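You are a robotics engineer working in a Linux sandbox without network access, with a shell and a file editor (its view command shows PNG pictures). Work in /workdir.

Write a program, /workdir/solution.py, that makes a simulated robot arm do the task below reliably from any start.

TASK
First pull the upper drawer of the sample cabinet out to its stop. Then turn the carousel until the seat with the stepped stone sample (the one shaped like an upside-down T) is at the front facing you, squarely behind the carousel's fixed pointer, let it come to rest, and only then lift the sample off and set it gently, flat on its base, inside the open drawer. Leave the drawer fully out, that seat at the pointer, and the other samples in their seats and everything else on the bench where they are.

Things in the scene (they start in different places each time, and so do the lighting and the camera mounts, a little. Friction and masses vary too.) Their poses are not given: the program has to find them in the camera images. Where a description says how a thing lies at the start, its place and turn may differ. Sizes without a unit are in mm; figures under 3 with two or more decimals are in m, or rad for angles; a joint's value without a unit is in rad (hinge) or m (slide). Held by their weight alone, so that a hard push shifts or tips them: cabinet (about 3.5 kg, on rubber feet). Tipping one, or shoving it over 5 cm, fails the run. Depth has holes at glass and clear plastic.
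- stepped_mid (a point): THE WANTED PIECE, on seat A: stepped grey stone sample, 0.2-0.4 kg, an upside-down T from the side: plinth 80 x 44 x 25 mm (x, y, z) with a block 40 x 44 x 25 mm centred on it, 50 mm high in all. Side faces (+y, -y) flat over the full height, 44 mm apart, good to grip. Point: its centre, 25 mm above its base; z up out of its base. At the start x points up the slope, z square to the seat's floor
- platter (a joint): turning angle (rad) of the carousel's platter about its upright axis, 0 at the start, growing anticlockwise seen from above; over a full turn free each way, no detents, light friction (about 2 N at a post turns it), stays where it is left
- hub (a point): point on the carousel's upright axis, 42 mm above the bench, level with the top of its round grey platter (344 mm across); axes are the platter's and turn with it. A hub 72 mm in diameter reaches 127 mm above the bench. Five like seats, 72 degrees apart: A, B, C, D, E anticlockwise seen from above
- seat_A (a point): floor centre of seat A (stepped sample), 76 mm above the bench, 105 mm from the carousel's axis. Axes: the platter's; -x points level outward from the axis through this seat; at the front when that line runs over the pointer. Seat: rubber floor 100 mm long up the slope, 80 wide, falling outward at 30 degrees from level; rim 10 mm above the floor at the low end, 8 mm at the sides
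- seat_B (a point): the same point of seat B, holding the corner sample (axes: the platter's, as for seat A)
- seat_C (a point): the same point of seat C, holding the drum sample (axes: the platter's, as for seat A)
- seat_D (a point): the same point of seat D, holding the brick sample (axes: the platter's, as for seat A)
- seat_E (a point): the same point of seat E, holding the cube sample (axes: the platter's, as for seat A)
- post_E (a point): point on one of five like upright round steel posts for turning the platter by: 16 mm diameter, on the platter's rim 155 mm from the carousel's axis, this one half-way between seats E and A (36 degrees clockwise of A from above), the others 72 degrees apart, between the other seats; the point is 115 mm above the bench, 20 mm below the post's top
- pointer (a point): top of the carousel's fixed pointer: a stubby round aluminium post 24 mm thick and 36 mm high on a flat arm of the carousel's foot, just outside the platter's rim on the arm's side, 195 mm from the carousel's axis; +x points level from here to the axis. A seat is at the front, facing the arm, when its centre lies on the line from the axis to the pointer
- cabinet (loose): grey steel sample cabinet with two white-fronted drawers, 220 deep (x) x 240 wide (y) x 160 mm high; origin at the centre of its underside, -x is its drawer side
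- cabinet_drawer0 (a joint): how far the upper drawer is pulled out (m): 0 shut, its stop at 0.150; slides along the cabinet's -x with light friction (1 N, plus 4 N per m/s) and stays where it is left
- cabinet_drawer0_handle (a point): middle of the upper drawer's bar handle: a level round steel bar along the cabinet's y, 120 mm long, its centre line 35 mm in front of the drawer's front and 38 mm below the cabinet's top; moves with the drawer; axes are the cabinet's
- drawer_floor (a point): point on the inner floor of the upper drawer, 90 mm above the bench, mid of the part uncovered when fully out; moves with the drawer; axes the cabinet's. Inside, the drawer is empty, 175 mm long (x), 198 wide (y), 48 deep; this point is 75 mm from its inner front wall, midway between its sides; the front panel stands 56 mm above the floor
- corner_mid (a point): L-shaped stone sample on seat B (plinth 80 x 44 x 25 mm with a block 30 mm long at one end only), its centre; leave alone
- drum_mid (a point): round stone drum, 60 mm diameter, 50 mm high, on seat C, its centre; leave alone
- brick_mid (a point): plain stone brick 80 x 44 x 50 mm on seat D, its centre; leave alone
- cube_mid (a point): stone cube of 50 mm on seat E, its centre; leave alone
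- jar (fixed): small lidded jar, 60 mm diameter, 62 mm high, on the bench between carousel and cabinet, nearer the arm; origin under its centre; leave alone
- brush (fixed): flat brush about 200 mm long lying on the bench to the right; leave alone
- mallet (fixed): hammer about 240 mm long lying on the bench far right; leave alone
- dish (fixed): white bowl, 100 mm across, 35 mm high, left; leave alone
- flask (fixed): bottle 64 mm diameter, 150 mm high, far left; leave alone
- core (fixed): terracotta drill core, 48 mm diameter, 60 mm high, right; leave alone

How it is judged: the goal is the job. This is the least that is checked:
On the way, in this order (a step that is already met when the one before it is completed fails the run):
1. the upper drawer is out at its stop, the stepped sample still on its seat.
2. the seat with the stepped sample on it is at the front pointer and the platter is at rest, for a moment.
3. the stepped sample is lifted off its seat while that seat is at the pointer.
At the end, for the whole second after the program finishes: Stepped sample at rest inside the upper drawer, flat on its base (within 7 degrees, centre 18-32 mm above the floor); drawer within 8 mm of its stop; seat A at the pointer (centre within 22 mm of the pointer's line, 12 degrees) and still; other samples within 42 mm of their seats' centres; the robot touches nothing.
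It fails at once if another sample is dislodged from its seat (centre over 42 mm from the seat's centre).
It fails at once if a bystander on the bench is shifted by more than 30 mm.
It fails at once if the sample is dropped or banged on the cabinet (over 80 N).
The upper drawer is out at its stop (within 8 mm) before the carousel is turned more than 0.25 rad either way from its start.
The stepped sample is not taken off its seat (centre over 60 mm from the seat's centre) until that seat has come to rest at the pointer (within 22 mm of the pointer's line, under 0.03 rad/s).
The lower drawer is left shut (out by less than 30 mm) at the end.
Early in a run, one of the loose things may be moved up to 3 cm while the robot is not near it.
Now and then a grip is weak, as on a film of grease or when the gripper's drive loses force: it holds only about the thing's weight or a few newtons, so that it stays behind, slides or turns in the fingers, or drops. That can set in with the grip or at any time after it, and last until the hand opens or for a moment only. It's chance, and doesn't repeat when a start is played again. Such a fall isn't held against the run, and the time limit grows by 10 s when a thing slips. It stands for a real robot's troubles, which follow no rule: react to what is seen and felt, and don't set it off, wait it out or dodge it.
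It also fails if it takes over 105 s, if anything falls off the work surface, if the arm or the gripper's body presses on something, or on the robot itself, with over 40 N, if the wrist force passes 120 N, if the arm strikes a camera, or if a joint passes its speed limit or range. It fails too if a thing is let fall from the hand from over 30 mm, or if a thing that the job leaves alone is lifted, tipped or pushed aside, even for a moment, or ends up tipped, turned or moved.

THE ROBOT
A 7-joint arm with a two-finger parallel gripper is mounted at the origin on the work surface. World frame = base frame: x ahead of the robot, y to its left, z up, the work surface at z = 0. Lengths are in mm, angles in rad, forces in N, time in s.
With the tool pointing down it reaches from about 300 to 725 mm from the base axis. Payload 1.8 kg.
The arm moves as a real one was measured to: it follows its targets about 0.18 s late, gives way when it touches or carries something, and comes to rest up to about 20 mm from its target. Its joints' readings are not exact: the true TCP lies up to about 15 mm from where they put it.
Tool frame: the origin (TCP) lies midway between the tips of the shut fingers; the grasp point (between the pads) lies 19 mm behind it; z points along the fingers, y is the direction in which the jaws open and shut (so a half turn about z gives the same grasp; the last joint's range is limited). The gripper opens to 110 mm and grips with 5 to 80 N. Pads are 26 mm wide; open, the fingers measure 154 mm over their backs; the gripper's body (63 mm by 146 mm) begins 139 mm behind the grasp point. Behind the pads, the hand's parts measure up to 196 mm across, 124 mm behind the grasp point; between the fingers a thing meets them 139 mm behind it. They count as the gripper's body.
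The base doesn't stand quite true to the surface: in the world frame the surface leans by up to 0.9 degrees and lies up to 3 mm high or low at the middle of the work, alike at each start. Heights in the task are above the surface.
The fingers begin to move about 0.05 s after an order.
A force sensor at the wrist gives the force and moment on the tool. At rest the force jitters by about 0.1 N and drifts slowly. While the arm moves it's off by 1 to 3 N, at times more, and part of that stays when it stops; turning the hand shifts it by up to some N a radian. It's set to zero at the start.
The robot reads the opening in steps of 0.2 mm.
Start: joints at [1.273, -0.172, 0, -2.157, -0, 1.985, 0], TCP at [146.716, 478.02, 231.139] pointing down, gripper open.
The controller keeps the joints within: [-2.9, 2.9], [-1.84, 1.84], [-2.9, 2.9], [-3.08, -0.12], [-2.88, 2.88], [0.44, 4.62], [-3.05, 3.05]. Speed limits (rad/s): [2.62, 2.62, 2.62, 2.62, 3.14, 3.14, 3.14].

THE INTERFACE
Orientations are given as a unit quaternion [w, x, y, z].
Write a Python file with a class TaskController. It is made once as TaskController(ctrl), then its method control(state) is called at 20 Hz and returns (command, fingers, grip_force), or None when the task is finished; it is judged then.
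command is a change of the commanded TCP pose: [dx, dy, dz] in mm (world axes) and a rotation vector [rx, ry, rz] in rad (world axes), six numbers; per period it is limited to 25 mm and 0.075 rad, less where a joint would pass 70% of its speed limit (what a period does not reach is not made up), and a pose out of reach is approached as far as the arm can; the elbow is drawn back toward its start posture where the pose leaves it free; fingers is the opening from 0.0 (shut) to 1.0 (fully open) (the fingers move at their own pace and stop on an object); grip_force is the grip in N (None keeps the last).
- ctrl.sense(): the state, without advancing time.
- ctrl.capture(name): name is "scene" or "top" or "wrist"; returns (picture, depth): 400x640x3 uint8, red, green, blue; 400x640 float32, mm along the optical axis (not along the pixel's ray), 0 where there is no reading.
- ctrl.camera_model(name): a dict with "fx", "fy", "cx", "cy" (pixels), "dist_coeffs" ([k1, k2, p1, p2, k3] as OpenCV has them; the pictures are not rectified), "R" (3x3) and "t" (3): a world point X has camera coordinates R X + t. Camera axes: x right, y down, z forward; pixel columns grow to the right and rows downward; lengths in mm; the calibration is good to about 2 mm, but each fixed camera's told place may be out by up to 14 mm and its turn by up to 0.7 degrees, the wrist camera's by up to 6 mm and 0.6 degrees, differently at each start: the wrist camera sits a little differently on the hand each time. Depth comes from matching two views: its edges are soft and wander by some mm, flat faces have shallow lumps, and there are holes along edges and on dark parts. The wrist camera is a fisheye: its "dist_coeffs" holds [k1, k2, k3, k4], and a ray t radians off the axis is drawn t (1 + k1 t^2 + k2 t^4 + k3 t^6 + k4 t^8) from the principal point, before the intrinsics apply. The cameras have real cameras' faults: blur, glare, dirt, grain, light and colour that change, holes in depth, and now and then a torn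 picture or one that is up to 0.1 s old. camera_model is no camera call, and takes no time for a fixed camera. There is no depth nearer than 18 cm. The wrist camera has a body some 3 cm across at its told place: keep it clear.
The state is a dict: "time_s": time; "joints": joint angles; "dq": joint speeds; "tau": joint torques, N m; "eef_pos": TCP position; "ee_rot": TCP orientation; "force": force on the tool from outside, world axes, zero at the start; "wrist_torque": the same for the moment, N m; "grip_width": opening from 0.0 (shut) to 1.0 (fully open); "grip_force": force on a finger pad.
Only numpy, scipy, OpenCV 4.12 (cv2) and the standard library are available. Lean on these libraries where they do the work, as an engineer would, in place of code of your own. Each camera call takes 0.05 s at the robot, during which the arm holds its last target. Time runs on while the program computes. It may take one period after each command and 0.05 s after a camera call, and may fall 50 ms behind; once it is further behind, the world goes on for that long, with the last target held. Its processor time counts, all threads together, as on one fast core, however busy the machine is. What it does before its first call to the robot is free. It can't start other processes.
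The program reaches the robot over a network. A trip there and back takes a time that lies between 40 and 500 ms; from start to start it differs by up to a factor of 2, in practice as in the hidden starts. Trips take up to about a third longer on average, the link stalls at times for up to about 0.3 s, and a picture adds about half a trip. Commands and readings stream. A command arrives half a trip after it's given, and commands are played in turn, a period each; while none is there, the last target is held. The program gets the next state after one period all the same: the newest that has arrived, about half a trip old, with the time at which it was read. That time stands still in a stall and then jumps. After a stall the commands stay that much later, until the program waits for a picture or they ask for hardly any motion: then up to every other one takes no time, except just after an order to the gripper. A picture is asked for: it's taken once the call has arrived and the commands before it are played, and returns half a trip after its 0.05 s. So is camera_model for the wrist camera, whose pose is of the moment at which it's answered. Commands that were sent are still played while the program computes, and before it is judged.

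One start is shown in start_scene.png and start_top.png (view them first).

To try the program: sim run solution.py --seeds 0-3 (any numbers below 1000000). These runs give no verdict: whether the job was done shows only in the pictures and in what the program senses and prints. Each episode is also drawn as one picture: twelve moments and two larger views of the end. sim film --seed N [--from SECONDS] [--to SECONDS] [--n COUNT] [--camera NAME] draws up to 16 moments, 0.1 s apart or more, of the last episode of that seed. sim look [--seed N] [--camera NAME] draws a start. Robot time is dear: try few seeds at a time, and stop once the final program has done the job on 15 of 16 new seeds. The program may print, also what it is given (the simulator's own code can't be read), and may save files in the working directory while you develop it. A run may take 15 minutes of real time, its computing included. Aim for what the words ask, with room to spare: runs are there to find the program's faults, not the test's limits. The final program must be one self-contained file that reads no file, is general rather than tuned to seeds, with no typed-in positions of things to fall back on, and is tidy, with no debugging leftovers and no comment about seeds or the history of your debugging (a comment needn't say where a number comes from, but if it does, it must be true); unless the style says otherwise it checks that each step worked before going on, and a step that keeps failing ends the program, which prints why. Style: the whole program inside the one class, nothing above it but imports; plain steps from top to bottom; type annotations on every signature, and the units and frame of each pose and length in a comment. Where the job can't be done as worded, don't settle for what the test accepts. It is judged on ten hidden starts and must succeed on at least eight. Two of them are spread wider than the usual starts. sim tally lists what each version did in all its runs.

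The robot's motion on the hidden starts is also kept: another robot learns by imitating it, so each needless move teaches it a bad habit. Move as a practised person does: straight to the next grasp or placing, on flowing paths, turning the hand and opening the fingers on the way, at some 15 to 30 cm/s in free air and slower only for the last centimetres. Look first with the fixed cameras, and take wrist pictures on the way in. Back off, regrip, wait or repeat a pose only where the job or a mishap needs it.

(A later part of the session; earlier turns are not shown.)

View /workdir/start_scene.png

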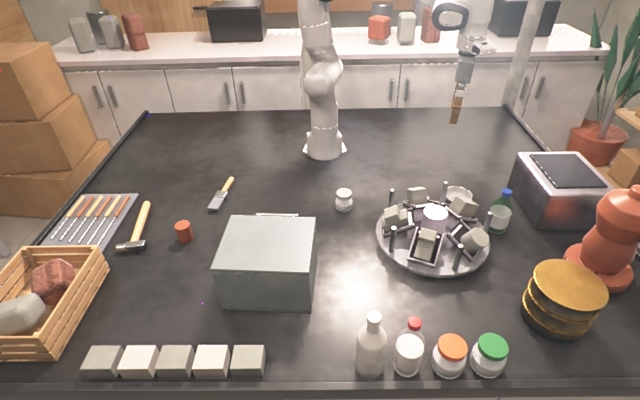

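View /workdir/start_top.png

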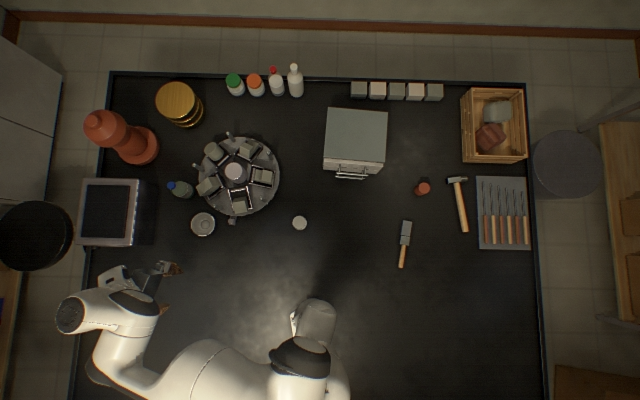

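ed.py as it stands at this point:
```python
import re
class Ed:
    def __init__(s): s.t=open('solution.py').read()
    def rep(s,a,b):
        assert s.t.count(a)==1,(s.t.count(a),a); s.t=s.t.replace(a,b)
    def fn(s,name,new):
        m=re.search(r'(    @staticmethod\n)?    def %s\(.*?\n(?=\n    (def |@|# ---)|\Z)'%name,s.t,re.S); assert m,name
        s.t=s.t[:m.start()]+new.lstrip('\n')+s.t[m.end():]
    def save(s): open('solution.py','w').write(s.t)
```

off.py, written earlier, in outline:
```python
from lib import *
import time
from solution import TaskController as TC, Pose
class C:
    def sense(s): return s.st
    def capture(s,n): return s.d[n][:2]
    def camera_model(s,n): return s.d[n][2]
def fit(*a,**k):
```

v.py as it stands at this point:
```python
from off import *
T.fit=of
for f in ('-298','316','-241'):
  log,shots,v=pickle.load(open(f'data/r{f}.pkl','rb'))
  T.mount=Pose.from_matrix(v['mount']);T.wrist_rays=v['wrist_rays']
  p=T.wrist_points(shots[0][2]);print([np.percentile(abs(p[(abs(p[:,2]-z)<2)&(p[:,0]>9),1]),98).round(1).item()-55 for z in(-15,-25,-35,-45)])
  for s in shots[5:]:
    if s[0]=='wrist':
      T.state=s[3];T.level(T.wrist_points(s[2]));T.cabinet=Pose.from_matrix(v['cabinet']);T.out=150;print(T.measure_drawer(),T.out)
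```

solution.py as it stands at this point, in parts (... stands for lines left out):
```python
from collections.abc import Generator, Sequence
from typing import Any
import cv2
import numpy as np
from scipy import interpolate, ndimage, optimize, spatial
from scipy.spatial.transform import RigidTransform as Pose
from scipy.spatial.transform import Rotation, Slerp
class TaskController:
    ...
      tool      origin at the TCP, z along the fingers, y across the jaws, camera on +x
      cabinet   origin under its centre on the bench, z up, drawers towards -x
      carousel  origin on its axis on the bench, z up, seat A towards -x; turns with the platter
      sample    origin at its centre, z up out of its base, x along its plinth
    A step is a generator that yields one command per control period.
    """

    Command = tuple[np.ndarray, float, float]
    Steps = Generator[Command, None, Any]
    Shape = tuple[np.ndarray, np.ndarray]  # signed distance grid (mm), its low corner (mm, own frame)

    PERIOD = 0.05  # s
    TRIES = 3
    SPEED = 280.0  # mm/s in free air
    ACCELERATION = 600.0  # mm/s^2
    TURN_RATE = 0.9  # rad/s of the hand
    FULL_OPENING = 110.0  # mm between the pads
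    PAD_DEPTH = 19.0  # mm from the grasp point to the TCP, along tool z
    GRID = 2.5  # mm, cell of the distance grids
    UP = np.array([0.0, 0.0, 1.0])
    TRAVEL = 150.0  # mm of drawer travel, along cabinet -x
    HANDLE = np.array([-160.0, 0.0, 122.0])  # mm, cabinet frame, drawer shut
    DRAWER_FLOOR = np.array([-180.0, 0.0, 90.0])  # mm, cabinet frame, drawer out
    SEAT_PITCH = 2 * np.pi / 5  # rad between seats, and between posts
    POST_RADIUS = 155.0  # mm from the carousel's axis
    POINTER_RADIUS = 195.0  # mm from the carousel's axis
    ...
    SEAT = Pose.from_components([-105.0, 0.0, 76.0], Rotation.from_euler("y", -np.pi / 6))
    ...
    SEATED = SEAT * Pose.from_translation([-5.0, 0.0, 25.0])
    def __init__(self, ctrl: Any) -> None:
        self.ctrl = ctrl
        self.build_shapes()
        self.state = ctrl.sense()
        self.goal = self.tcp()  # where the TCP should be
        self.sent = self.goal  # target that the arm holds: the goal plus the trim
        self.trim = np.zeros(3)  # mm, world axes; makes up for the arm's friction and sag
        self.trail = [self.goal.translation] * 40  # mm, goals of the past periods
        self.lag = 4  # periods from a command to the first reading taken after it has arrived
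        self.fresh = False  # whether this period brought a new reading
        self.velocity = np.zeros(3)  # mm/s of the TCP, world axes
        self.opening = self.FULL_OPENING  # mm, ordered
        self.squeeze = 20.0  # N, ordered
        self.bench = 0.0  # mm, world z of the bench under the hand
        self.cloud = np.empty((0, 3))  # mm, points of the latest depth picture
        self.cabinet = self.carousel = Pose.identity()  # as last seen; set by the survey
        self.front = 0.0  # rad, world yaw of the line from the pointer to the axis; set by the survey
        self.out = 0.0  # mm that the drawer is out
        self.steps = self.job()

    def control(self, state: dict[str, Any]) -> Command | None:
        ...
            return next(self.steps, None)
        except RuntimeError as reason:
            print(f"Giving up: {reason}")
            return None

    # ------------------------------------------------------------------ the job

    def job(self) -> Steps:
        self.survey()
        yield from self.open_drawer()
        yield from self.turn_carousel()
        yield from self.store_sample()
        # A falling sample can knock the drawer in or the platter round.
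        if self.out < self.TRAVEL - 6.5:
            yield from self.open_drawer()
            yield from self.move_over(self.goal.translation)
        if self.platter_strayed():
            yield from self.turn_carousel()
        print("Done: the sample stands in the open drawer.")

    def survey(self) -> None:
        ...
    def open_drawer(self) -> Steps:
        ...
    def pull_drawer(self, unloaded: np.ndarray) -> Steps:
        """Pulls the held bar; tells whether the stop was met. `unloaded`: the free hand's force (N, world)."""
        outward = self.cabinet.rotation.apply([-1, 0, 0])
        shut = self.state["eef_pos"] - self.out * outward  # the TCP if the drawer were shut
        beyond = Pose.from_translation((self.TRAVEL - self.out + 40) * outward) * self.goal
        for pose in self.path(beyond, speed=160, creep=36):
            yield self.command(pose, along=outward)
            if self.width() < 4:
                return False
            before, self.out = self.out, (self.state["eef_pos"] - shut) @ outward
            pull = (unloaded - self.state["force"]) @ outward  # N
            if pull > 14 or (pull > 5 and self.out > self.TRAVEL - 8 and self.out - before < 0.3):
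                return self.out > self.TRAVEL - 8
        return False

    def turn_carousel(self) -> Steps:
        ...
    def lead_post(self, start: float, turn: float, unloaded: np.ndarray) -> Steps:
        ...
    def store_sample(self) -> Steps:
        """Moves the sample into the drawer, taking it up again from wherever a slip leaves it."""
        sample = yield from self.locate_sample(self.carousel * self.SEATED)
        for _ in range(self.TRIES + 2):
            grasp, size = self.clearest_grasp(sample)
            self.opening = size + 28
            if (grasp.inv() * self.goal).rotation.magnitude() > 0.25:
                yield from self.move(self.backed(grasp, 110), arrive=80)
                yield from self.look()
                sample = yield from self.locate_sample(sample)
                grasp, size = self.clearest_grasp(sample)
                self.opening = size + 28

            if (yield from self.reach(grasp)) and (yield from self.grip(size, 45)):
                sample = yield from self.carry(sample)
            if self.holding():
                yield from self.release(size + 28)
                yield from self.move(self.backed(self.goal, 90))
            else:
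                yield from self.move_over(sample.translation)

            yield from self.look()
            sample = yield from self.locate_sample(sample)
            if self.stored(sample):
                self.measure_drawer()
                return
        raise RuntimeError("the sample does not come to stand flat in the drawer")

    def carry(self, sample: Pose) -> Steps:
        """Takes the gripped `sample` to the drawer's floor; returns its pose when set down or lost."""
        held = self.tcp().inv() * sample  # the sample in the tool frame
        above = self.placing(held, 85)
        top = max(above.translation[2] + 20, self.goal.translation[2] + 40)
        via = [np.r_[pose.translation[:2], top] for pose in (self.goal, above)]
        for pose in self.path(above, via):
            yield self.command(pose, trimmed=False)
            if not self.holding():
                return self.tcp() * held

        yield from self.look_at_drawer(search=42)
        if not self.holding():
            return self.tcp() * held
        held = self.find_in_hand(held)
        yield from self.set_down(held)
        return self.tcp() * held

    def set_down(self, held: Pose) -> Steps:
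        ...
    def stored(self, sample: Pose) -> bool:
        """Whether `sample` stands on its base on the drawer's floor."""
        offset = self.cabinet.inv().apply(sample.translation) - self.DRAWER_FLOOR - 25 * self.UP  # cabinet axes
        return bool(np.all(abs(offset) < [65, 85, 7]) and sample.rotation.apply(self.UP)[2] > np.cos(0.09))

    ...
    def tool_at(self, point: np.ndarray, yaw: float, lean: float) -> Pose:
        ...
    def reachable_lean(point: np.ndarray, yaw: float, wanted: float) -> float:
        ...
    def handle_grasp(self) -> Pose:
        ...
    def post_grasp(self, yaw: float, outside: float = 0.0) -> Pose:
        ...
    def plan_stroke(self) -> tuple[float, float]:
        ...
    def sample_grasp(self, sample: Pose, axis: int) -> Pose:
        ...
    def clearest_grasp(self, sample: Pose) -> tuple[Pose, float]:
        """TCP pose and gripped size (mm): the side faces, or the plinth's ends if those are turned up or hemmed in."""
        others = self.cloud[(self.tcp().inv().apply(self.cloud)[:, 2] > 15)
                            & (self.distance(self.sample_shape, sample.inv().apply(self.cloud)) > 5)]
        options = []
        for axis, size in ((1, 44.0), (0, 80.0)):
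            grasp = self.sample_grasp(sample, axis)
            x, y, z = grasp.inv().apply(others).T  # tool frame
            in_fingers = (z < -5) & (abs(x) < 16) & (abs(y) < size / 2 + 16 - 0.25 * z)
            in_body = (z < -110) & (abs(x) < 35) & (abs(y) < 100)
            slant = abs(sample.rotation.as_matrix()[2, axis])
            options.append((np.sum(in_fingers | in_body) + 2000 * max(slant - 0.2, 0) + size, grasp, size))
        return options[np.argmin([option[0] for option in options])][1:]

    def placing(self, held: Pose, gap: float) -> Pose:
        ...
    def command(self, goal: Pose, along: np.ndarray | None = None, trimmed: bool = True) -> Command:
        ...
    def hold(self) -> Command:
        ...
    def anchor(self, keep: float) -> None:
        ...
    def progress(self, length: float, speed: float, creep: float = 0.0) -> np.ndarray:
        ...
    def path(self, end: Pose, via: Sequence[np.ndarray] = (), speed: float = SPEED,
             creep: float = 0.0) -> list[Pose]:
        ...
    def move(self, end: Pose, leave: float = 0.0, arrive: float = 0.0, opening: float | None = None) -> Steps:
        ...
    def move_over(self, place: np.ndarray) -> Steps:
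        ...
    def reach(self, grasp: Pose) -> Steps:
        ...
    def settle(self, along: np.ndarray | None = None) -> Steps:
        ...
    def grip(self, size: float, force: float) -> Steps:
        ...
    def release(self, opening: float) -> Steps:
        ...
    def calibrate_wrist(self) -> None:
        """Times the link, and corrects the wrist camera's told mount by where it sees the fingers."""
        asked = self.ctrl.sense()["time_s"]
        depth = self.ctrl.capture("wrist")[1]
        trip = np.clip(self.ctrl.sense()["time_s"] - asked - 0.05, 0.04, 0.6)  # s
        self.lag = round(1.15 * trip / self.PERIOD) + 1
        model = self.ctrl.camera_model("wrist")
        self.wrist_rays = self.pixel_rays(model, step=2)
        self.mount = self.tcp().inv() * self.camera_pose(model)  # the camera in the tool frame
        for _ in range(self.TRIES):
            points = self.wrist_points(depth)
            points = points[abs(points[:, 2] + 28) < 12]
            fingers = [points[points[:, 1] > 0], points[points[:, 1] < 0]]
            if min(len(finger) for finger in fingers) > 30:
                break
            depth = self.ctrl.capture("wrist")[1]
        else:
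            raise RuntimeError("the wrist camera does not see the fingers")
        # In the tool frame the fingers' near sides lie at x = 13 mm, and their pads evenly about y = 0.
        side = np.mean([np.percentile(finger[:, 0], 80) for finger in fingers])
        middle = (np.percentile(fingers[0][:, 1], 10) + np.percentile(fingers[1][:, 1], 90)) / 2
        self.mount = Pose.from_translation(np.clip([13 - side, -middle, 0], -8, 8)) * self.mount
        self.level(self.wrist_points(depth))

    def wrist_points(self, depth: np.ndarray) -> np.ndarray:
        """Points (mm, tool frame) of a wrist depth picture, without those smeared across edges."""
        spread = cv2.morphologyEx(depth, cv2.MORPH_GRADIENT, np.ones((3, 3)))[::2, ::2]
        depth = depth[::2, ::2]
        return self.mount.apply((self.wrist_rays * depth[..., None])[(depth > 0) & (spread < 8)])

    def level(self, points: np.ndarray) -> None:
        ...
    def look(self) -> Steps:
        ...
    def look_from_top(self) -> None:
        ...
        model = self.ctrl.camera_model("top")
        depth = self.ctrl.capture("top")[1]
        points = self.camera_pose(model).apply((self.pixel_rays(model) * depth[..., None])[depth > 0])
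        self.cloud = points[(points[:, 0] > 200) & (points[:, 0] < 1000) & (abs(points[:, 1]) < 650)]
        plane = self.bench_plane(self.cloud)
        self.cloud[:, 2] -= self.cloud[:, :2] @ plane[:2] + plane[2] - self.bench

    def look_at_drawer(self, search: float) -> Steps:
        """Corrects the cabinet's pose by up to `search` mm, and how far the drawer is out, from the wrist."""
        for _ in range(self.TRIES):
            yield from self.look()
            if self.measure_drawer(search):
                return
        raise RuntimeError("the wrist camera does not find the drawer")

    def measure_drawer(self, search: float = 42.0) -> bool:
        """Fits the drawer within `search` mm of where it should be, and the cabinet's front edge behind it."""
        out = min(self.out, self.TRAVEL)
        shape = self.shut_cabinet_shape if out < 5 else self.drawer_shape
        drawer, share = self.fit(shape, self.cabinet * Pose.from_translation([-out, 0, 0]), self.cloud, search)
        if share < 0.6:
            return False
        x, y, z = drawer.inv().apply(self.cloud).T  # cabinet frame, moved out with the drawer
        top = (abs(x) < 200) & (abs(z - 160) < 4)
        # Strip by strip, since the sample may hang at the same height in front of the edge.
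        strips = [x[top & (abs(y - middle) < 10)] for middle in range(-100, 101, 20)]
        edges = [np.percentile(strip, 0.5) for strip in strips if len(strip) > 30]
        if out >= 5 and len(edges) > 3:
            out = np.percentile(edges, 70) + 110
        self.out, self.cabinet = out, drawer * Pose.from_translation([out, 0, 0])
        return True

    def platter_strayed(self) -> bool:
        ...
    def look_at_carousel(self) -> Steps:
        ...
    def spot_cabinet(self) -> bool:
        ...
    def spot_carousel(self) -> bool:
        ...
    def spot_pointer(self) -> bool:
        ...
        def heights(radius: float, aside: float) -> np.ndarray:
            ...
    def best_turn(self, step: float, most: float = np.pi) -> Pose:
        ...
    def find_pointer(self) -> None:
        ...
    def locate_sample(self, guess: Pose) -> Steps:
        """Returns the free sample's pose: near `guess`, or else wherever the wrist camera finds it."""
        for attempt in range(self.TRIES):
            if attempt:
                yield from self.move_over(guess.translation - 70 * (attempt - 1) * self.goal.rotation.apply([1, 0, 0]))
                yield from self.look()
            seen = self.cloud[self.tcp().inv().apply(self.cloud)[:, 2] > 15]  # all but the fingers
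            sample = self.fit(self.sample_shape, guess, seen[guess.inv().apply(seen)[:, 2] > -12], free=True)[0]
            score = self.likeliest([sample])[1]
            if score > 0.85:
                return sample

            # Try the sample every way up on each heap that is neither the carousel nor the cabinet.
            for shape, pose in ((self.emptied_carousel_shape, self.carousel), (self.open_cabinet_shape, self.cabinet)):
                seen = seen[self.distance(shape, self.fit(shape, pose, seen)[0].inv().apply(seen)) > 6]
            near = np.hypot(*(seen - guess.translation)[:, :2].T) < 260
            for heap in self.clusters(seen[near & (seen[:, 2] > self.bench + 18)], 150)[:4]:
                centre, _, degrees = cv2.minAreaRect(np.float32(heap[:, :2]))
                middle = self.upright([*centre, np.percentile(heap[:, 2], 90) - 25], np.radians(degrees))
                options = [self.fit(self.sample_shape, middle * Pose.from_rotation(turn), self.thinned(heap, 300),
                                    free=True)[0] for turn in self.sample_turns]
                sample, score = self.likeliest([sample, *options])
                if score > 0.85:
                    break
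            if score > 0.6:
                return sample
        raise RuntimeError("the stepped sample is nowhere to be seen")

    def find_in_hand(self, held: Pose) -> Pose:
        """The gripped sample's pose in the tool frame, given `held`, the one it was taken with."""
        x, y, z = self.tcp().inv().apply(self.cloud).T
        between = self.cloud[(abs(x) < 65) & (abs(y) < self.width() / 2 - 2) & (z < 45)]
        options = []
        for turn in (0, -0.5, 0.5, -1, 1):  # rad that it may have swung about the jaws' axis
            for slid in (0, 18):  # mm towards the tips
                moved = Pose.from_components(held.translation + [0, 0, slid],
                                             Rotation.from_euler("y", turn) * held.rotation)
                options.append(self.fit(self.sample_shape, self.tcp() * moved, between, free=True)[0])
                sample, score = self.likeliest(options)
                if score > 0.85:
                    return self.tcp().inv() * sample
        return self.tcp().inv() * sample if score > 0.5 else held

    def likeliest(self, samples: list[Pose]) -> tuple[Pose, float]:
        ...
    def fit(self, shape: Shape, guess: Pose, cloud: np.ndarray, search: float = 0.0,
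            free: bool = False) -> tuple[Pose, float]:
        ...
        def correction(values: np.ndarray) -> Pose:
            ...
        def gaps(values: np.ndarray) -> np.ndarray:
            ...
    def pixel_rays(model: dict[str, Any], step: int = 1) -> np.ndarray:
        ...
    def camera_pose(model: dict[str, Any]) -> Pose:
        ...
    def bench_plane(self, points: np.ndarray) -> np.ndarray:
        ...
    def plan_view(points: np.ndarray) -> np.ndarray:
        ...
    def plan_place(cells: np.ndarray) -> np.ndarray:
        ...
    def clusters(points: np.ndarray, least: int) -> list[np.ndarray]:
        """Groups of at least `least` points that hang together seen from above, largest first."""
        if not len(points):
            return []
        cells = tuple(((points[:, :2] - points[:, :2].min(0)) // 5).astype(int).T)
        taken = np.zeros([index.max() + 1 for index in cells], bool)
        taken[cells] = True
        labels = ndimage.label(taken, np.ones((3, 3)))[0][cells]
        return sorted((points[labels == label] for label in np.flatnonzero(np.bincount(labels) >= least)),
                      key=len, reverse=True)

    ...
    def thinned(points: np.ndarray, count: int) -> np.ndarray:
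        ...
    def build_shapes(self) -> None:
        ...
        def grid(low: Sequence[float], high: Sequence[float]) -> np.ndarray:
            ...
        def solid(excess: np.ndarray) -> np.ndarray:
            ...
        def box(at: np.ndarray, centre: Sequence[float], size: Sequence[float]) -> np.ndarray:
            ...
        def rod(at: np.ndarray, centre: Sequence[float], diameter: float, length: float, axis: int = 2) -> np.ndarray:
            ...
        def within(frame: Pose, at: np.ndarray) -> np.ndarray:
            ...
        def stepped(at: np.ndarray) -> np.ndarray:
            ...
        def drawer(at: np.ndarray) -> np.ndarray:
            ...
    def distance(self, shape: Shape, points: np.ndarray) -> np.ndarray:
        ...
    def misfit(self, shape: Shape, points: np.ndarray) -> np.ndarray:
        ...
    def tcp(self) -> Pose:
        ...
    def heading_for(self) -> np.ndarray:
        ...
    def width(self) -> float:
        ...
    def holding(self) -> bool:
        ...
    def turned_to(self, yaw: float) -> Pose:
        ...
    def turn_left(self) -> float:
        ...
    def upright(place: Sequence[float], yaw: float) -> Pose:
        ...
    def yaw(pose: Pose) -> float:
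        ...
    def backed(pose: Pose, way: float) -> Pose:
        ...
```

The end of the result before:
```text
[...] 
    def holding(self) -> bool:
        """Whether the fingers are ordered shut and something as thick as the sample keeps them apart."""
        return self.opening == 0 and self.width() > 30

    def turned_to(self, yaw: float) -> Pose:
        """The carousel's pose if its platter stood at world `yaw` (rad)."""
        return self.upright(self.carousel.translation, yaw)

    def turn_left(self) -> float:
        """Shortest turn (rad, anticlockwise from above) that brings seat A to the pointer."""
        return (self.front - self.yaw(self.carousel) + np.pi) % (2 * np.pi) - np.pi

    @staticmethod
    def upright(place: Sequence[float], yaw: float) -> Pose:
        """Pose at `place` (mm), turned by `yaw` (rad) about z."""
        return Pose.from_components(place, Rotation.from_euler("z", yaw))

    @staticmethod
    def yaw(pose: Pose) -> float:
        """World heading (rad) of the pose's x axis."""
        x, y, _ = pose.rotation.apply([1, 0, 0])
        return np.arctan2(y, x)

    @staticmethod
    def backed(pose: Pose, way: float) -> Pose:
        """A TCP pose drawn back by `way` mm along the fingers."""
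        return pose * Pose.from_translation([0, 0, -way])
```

```bash
cd /workdir; cat > e5.py <<'E'
from ed import Ed
e=Ed()
e.rep('''            for heap in self.clusters(seen[near & (seen[:, 2] > self.bench + 18)], 150)[:4]:
''','''            heaps = self.clusters(seen[seen[:, 2] > self.bench + 18], 150)
            away = [np.hypot(*(heap.mean(0) - guess.translation)[:2]) for heap in heaps]
            for index in np.argsort(away):
                heap = heaps[index]
                if away[index] > 330 or np.ptp(heap, axis=0).max() > 150:
                    continue
''')
e.rep("            near = np.hypot(*(seen - guess.translation)[:, :2].T) < 260\n","")
e.rep('''        return sorted((points[labels == label] for label in np.flatnonzero(np.bincount(labels) >= least)),
                      key=len, reverse=True)''','''        return [points[labels == label] for label in np.flatnonzero(np.bincount(labels) >= least)]''')
e.rep("seen from above, largest first.","seen from above.")
e.rep('''                sample, score = self.likeliest([sample, *options])
                if score > 0.85:''','''                sample, score = self.likeliest([sample, *options])
                if score > 0.9:''')
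e.rep('''                self.measure_drawer()
                return''','''                if not self.measure_drawer(search=42):
                    yield from self.look_at_drawer(search=72)
                return''')
e.rep("search: float = 42.0","search: float")
e.rep('''    def job(self) -> Steps:
''','''    def job(self) -> Steps:
        """The steps in order; each checks its own result and raises if it keeps failing."""
''')
e.rep("# the TCP if the drawer were shut","# mm, world: the TCP if the drawer were shut")
e.rep("# where the TCP should be","# where the TCP should be (mm, world)")
e.rep("# target that the arm holds: the goal","# target that the arm holds (mm, world): the goal")
e.rep("# as last seen; set","# as last seen (mm, world); set")
e.rep("# mm, goals of","# mm, world: goals of");e.rep("# mm, points of the latest","# mm, world: points of the latest")
e.rep("sample  # the sample in the tool frame","sample  # the sample in the tool frame (mm)")
e.rep(".T  # tool frame",".T  # mm, tool frame");e.rep(".T  # cabinet frame, moved",".T  # mm, cabinet frame moved")
e.rep("self.tcp().inv().apply(self.cloud).T\n","self.tcp().inv().apply(self.cloud).T  # mm, tool frame\n")
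e.rep("# cabinet axes","# mm, cabinet axes");e.rep("# the camera in the tool frame","# the camera in the tool frame (mm)")
e.rep("    Command = tuple[np.ndarray, float, float]\n","    Command = tuple[np.ndarray, float, float]  # pose change (mm, rad, world axes), opening (0 to 1), grip (N)\n")
e.save()
E
python3 e5.py
cat > v.py <<'E'
from off import *
T.fit=of;rng=np.random.default_rng(1)
for f in sorted(glob.glob('data/r*'))[::2]:
  log,shots,v=pickle.load(open(f,'rb'));s=[s for s in shots[2:] if s[0]=='wrist'][0]
  T.mount=Pose.from_matrix(v['mount']);T.wrist_rays=v['wrist_rays'];T.state=s[3];T.level(T.wrist_points(s[2]))
  T.cabinet=Pose.from_matrix(v['cabinet']);T.out=0;T.measure_drawer(72);ref=T.cabinet;E=[]
  for k in range(12):
    T.cabinet=ref*T.upright([*rng.uniform(-55,55,2),0],rng.uniform(-.15,.15));ok=T.measure_drawer(72)
    E.append(np.linalg.norm(T.cabinet.apply(T.HANDLE)-ref.apply(T.HANDLE))*(1 if ok else -1))
  q=np.array([l[1]['joints'] for l in log]);print(f,np.array(E),'|q|max',abs(q).max(0))
E
OPENBLAS_NUM_THREADS=1 python3 v.py
cat > inj4.py <<'E'

_Logged=TaskController
class TaskController(_Logged):
    n=0
    def carry(s,sample):
        s.n+=1
        if s.n>1: return (yield from super().carry(sample))
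        held=s.tcp().inv()*sample
        end=s.upright([470,20,33],1.4)*held.inv()
        for p in s.path(end,[np.r_[s.goal.translation[:2],230],np.r_[end.translation[:2],230]]): yield s.command(p,trimmed=False)
        for _ in range(8): yield s.hold()
        print('INJECT'); yield from s.release(80)
        return s.tcp()*held
    def locate_sample(s,g):
        if s.n==1 and hasattr(s,'true'): g=s.true
        r=yield from super().locate_sample(g)
        if s.n==1: s.true=r; r=r*Pose.from_components([0,0,-4],Rotation.from_euler('x',np.sign(r.rotation.apply([0,1,0])[0])*-1.57))
        return r
    def find_in_hand(s,h): return h if s.n==2 else super().find_in_hand(h)
E
t(){ cat solution.py wrap.py $1 > drop_test.py; sim run drop_test.py --seeds $2 > last.txt; head -2 last.txt; sed -n '/INJECT/,$p' last.txt | grep -v 'fit '; }
t inj4.py 10
```

```text
9.362632036209106
data/r-156.pkl [0.1 0.  0.  0.  0.2 0.3 0.2 0.3 0.  1.9 0.  1.3] |q|max [1.3 0.7 0.4 2.8 0.3 2.9 0.8]
data/r-241.pkl [0.1 0.7 0.4 0.6 0.6 0.7 0.8 0.  0.  0.  0.8 0. ] |q|max [1.3 0.9 0.8 2.8 0.9 2.7 1.6]
data/r-266.pkl [0.4 1.6 0.  0.  0.5 0.  0.5 0.  0.  0.  1.9 0. ] |q|max [1.3 0.8 0.7 2.8 0.7 2.8 1.5]
data/r-285.pkl [0.  1.3 0.  0.  0.  0.  0.  0.  0.2 0.3 6.1 2.3] |q|max [1.3 1.  0.7 2.9 0.6 2.9 1.1]
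data/r-298.pkl [ 3.2  0.2  2.7  3.   3.3 16.3  3.  16.2  3.   3.   0.9  3.1] |q|max [1.3 0.9 0.8 2.9 0.9 2.9 1.7]
data/r178.pkl [1.  1.  0.5 0.  0.1 1.  0.1 0.1 0.  1.  2.3 0. ] |q|max [1.3 0.8 0.8 2.8 1.  2.9 2.2]
data/r192.pkl [ 0.2 17.8  0.1  0.1  0.  18.2  0.2  0.3  0.5  0.   0.   2.2] |q|max [1.3 0.8 0.8 2.8 0.5 2.8 2. ]
data/r200.pkl [0.3 2.8 0.1 0.5 1.6 0.  0.  3.2 0.6 3.6 0.6 0.3] |q|max [1.3 0.7 0.7 2.8 0.4 2.9 1.8]
data/r210.pkl [2.4 4.2 4.1 2.5 0.3 0.  4.3 4.1 4.1 0.  2.5 1.3] |q|max [1.4 0.9 2.  2.8 1.  2.9 2.7]
data/r235.pkl [0.  0.7 9.1 9.1 9.2 0.  0.  0.  0.  0.  0.  1.4] |q|max [1.3 0.8 1.  2.7 0.4 2.7 2.6]
data/r316.pkl [2.1 0.  0.  0.  0.1 3.4 0.  1.8 0.  0.4 0.3 0.1] |q|max [1.3 0.8 0.8 2.8 0.9 2.7 2. ]
seed 10: ran (62.29 s, 1.31 s of it while the program computed)
  peaks (forces smoothed over 0.04 s; joint_speed as a share of its limit): {'wrist_N': 11.25, 'joint_speed': 0.69}
    INJECT
    25.2 carry/release err [0. 0. 0.] F [ 0.1 -0.1 -3.5] w 42.1 g 45
    25.5 move_over/move err [ 0.4  0.  -0.6] F [ 0.5 -0.3 -0.2] w 61.7 g 0
    27.1 look err [  2.5   8.5 -15.2] F [-0.2 -0.9  0.3] w 110.0 g 0
          likeliest 1 [458.9  16.4  26.9] [77.2  0.1  0.6] 0.99
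    27.3 move err [-0.1 -0.8 -0.9] F [-0.1 -0.5  0.3] w 110.0 g 0
    30.0 look err [ 0.3 -2.1  5.5] F [-0.5 -0.3  0.8] w 108.0 g 0
          likeliest 1 [458.    9.3  27.4] [77.8  0.2  0.8] 1.0
    30.2 reach err [-1.4 -0.  -0.5] F [ 0.7 -0.4 -1. ] w 108.0 g 0
    31.8 move_over/move err [6.4 1.  6.7] F [ 1.5  0.2 10.3] w 108.0 g 6
    33.6 look err [29.   0.3 -8.7] F [-0.8  0.1  0.2] w 110.0 g 0
          likeliest 1 [460.8  12.5  28.8] [75.1 -0.4  0.2] 0.99
    33.8 move err [5.4 0.7 0.4] F [-0.5 -0.6 -0.2] w 110.0 g 0
    35.8 look err [ 0.3 -5.2 -2.1] F [ 0.4  0.  -1.8] w 108.0 g 0
          likeliest 1 [457.4   8.4  26.8] [77.3 -0.5  0.1] 1.0
    36.0 reach err [-1.3 -0.9 -2.2] F [ 0.1 -0.1 -0.1] w 108.0 g 0
    37.6 reach/settle err [ 6.4 -1.8 10.7] F [-0.6 -3.3  3.2] w 108.0 g 2
    37.7 grip err [ 4.6 -2.   8.4] F [ 0.1 -3.7  3.9] w 108.0 g 3
    38.1 carry/carry err [2.7 1.1 4.7] F [-0.  -2.3  3.3] w 77.4 g 45
    40.8 carry/carry/look_at_drawer/look err [-12.9  11.6   1.8] F [-0.5 -1.  -2.8] w 77.4 g 45
          out 150.7 -> 149.1 True
    41.0 carry/carry/set_down err [-0.6  0.3  1.8] F [-0.2 -0.3 -4.4] w 77.4 g 45
    43.1 release err [0. 0. 0.] F [-2.2  2.1  2.7] w 77.4 g 45
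    43.4 move err [ 3.6 -0.8 -0.3] F [ 0.3 -0.3  0.3] w 84.4 g 0
    44.5 look err [ 13.4  -6.5 -12.2] F [-0.3 -1.1  1.4] w 108.0 g 0
          likeliest 1 [ 517.9 -313.6  136.4] [95.8  0.2 -1.6] -0.77
          likeliest 13 [ 496.4 -314.7  114.4] [ 95.6   0.1 -89.6] 1.0
    44.7 reach err [ 1.4 -1.7  2.1] F [ 0.1 -0.   0.7] w 108.0 g 0
    46.5 reach/settle err [-19.2  10.6   8. ] F [ 0.2 -0.2 -0.1] w 108.0 g 0
    47.3 grip err [-4.8  4.9  2.9] F [-0.5  1.   1.6] w 108.0 g 1
    47.7 carry/carry err [ 0.4 -1.9  2.3] F [-0.8 -0.3  2.2] w 77.1 g 45
    49.1 carry/carry/look_at_drawer/look err [-10.2  13.3  13.2] F [ 0.8  0.1 -1. ] w 77.1 g 45
          out 149.1 -> 146.2 True
          likeliest 1 [ 521.7 -311.7  188.8] [ 98.2  -2.5 -37.3] 1.0
    49.4 carry/carry/set_down err [-3.5  3.7  4. ] F [ 0.9 -0.7 -4.4] w 77.1 g 45
    51.5 release err [0. 0. 0.] F [0.  0.8 2.9] w 77.1 g 45
    51.8 move err [-0.1 -0.  -0.5] F [ 0.1 -0.5  0.4] w 84.1 g 0
    52.8 look err [ -9.5   2.1 -10.3] F [ 0.3 -0.3  1.1] w 108.0 g 0
          likeliest 1 [ 534.5 -322.4  122. ] [ 74.1  -0.1 -89.4] 0.31
          likeliest 13 [ 538.1 -321.2  119.1] [97.4  0.1 -0.3] 0.91
          out 146.2 -> 138.9 True
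    53.1 move err [-1.7  0.9  3.5] F [-0.1 -0.2  0.3] w 108.0 g 0
    55.8 look_at_drawer/look err [-7.4 -3.3 12.6] F [-1.9 -0.6  0.2] w 29.1 g 0
          out 138.9 -> 141.6 True
    56.0 reach err [-1.9 -1.8  0.9] F [-0.2 -0.4  0. ] w 29.1 g 0
    57.5 reach/settle err [-2.5  2.   7.6] F [1.4 0.  0.1] w 29.1 g 0
    57.7 grip err [-1.   1.9  0. ] F [ 0.8 -0.8  0.1] w 29.1 g 0
    58.1 pull_drawer err [-0.   1.1 -0.8] F [ 0.1 -0.4 -0.2] w 8.0 g 25
    59.0 release err [0. 0. 0.] F [ 7.1  1.2 -2.6] w 8.0 g 25
    59.3 move err [-2.1 -0.8 -1. ] F [-0.8 -1.2  0.5] w 21.9 g 0
          end left 3.9 False
    Done: the sample stands in the open drawer.
    60.5  err [-9.7 20.8 -2.4] F [ 0.5 -0.7  1.4] w 109.8 g 0
    lag 4 q4min -2.71 file 209
seed 10 drawn, picture: /workdir/pics/film_34_10.png
1 run
```

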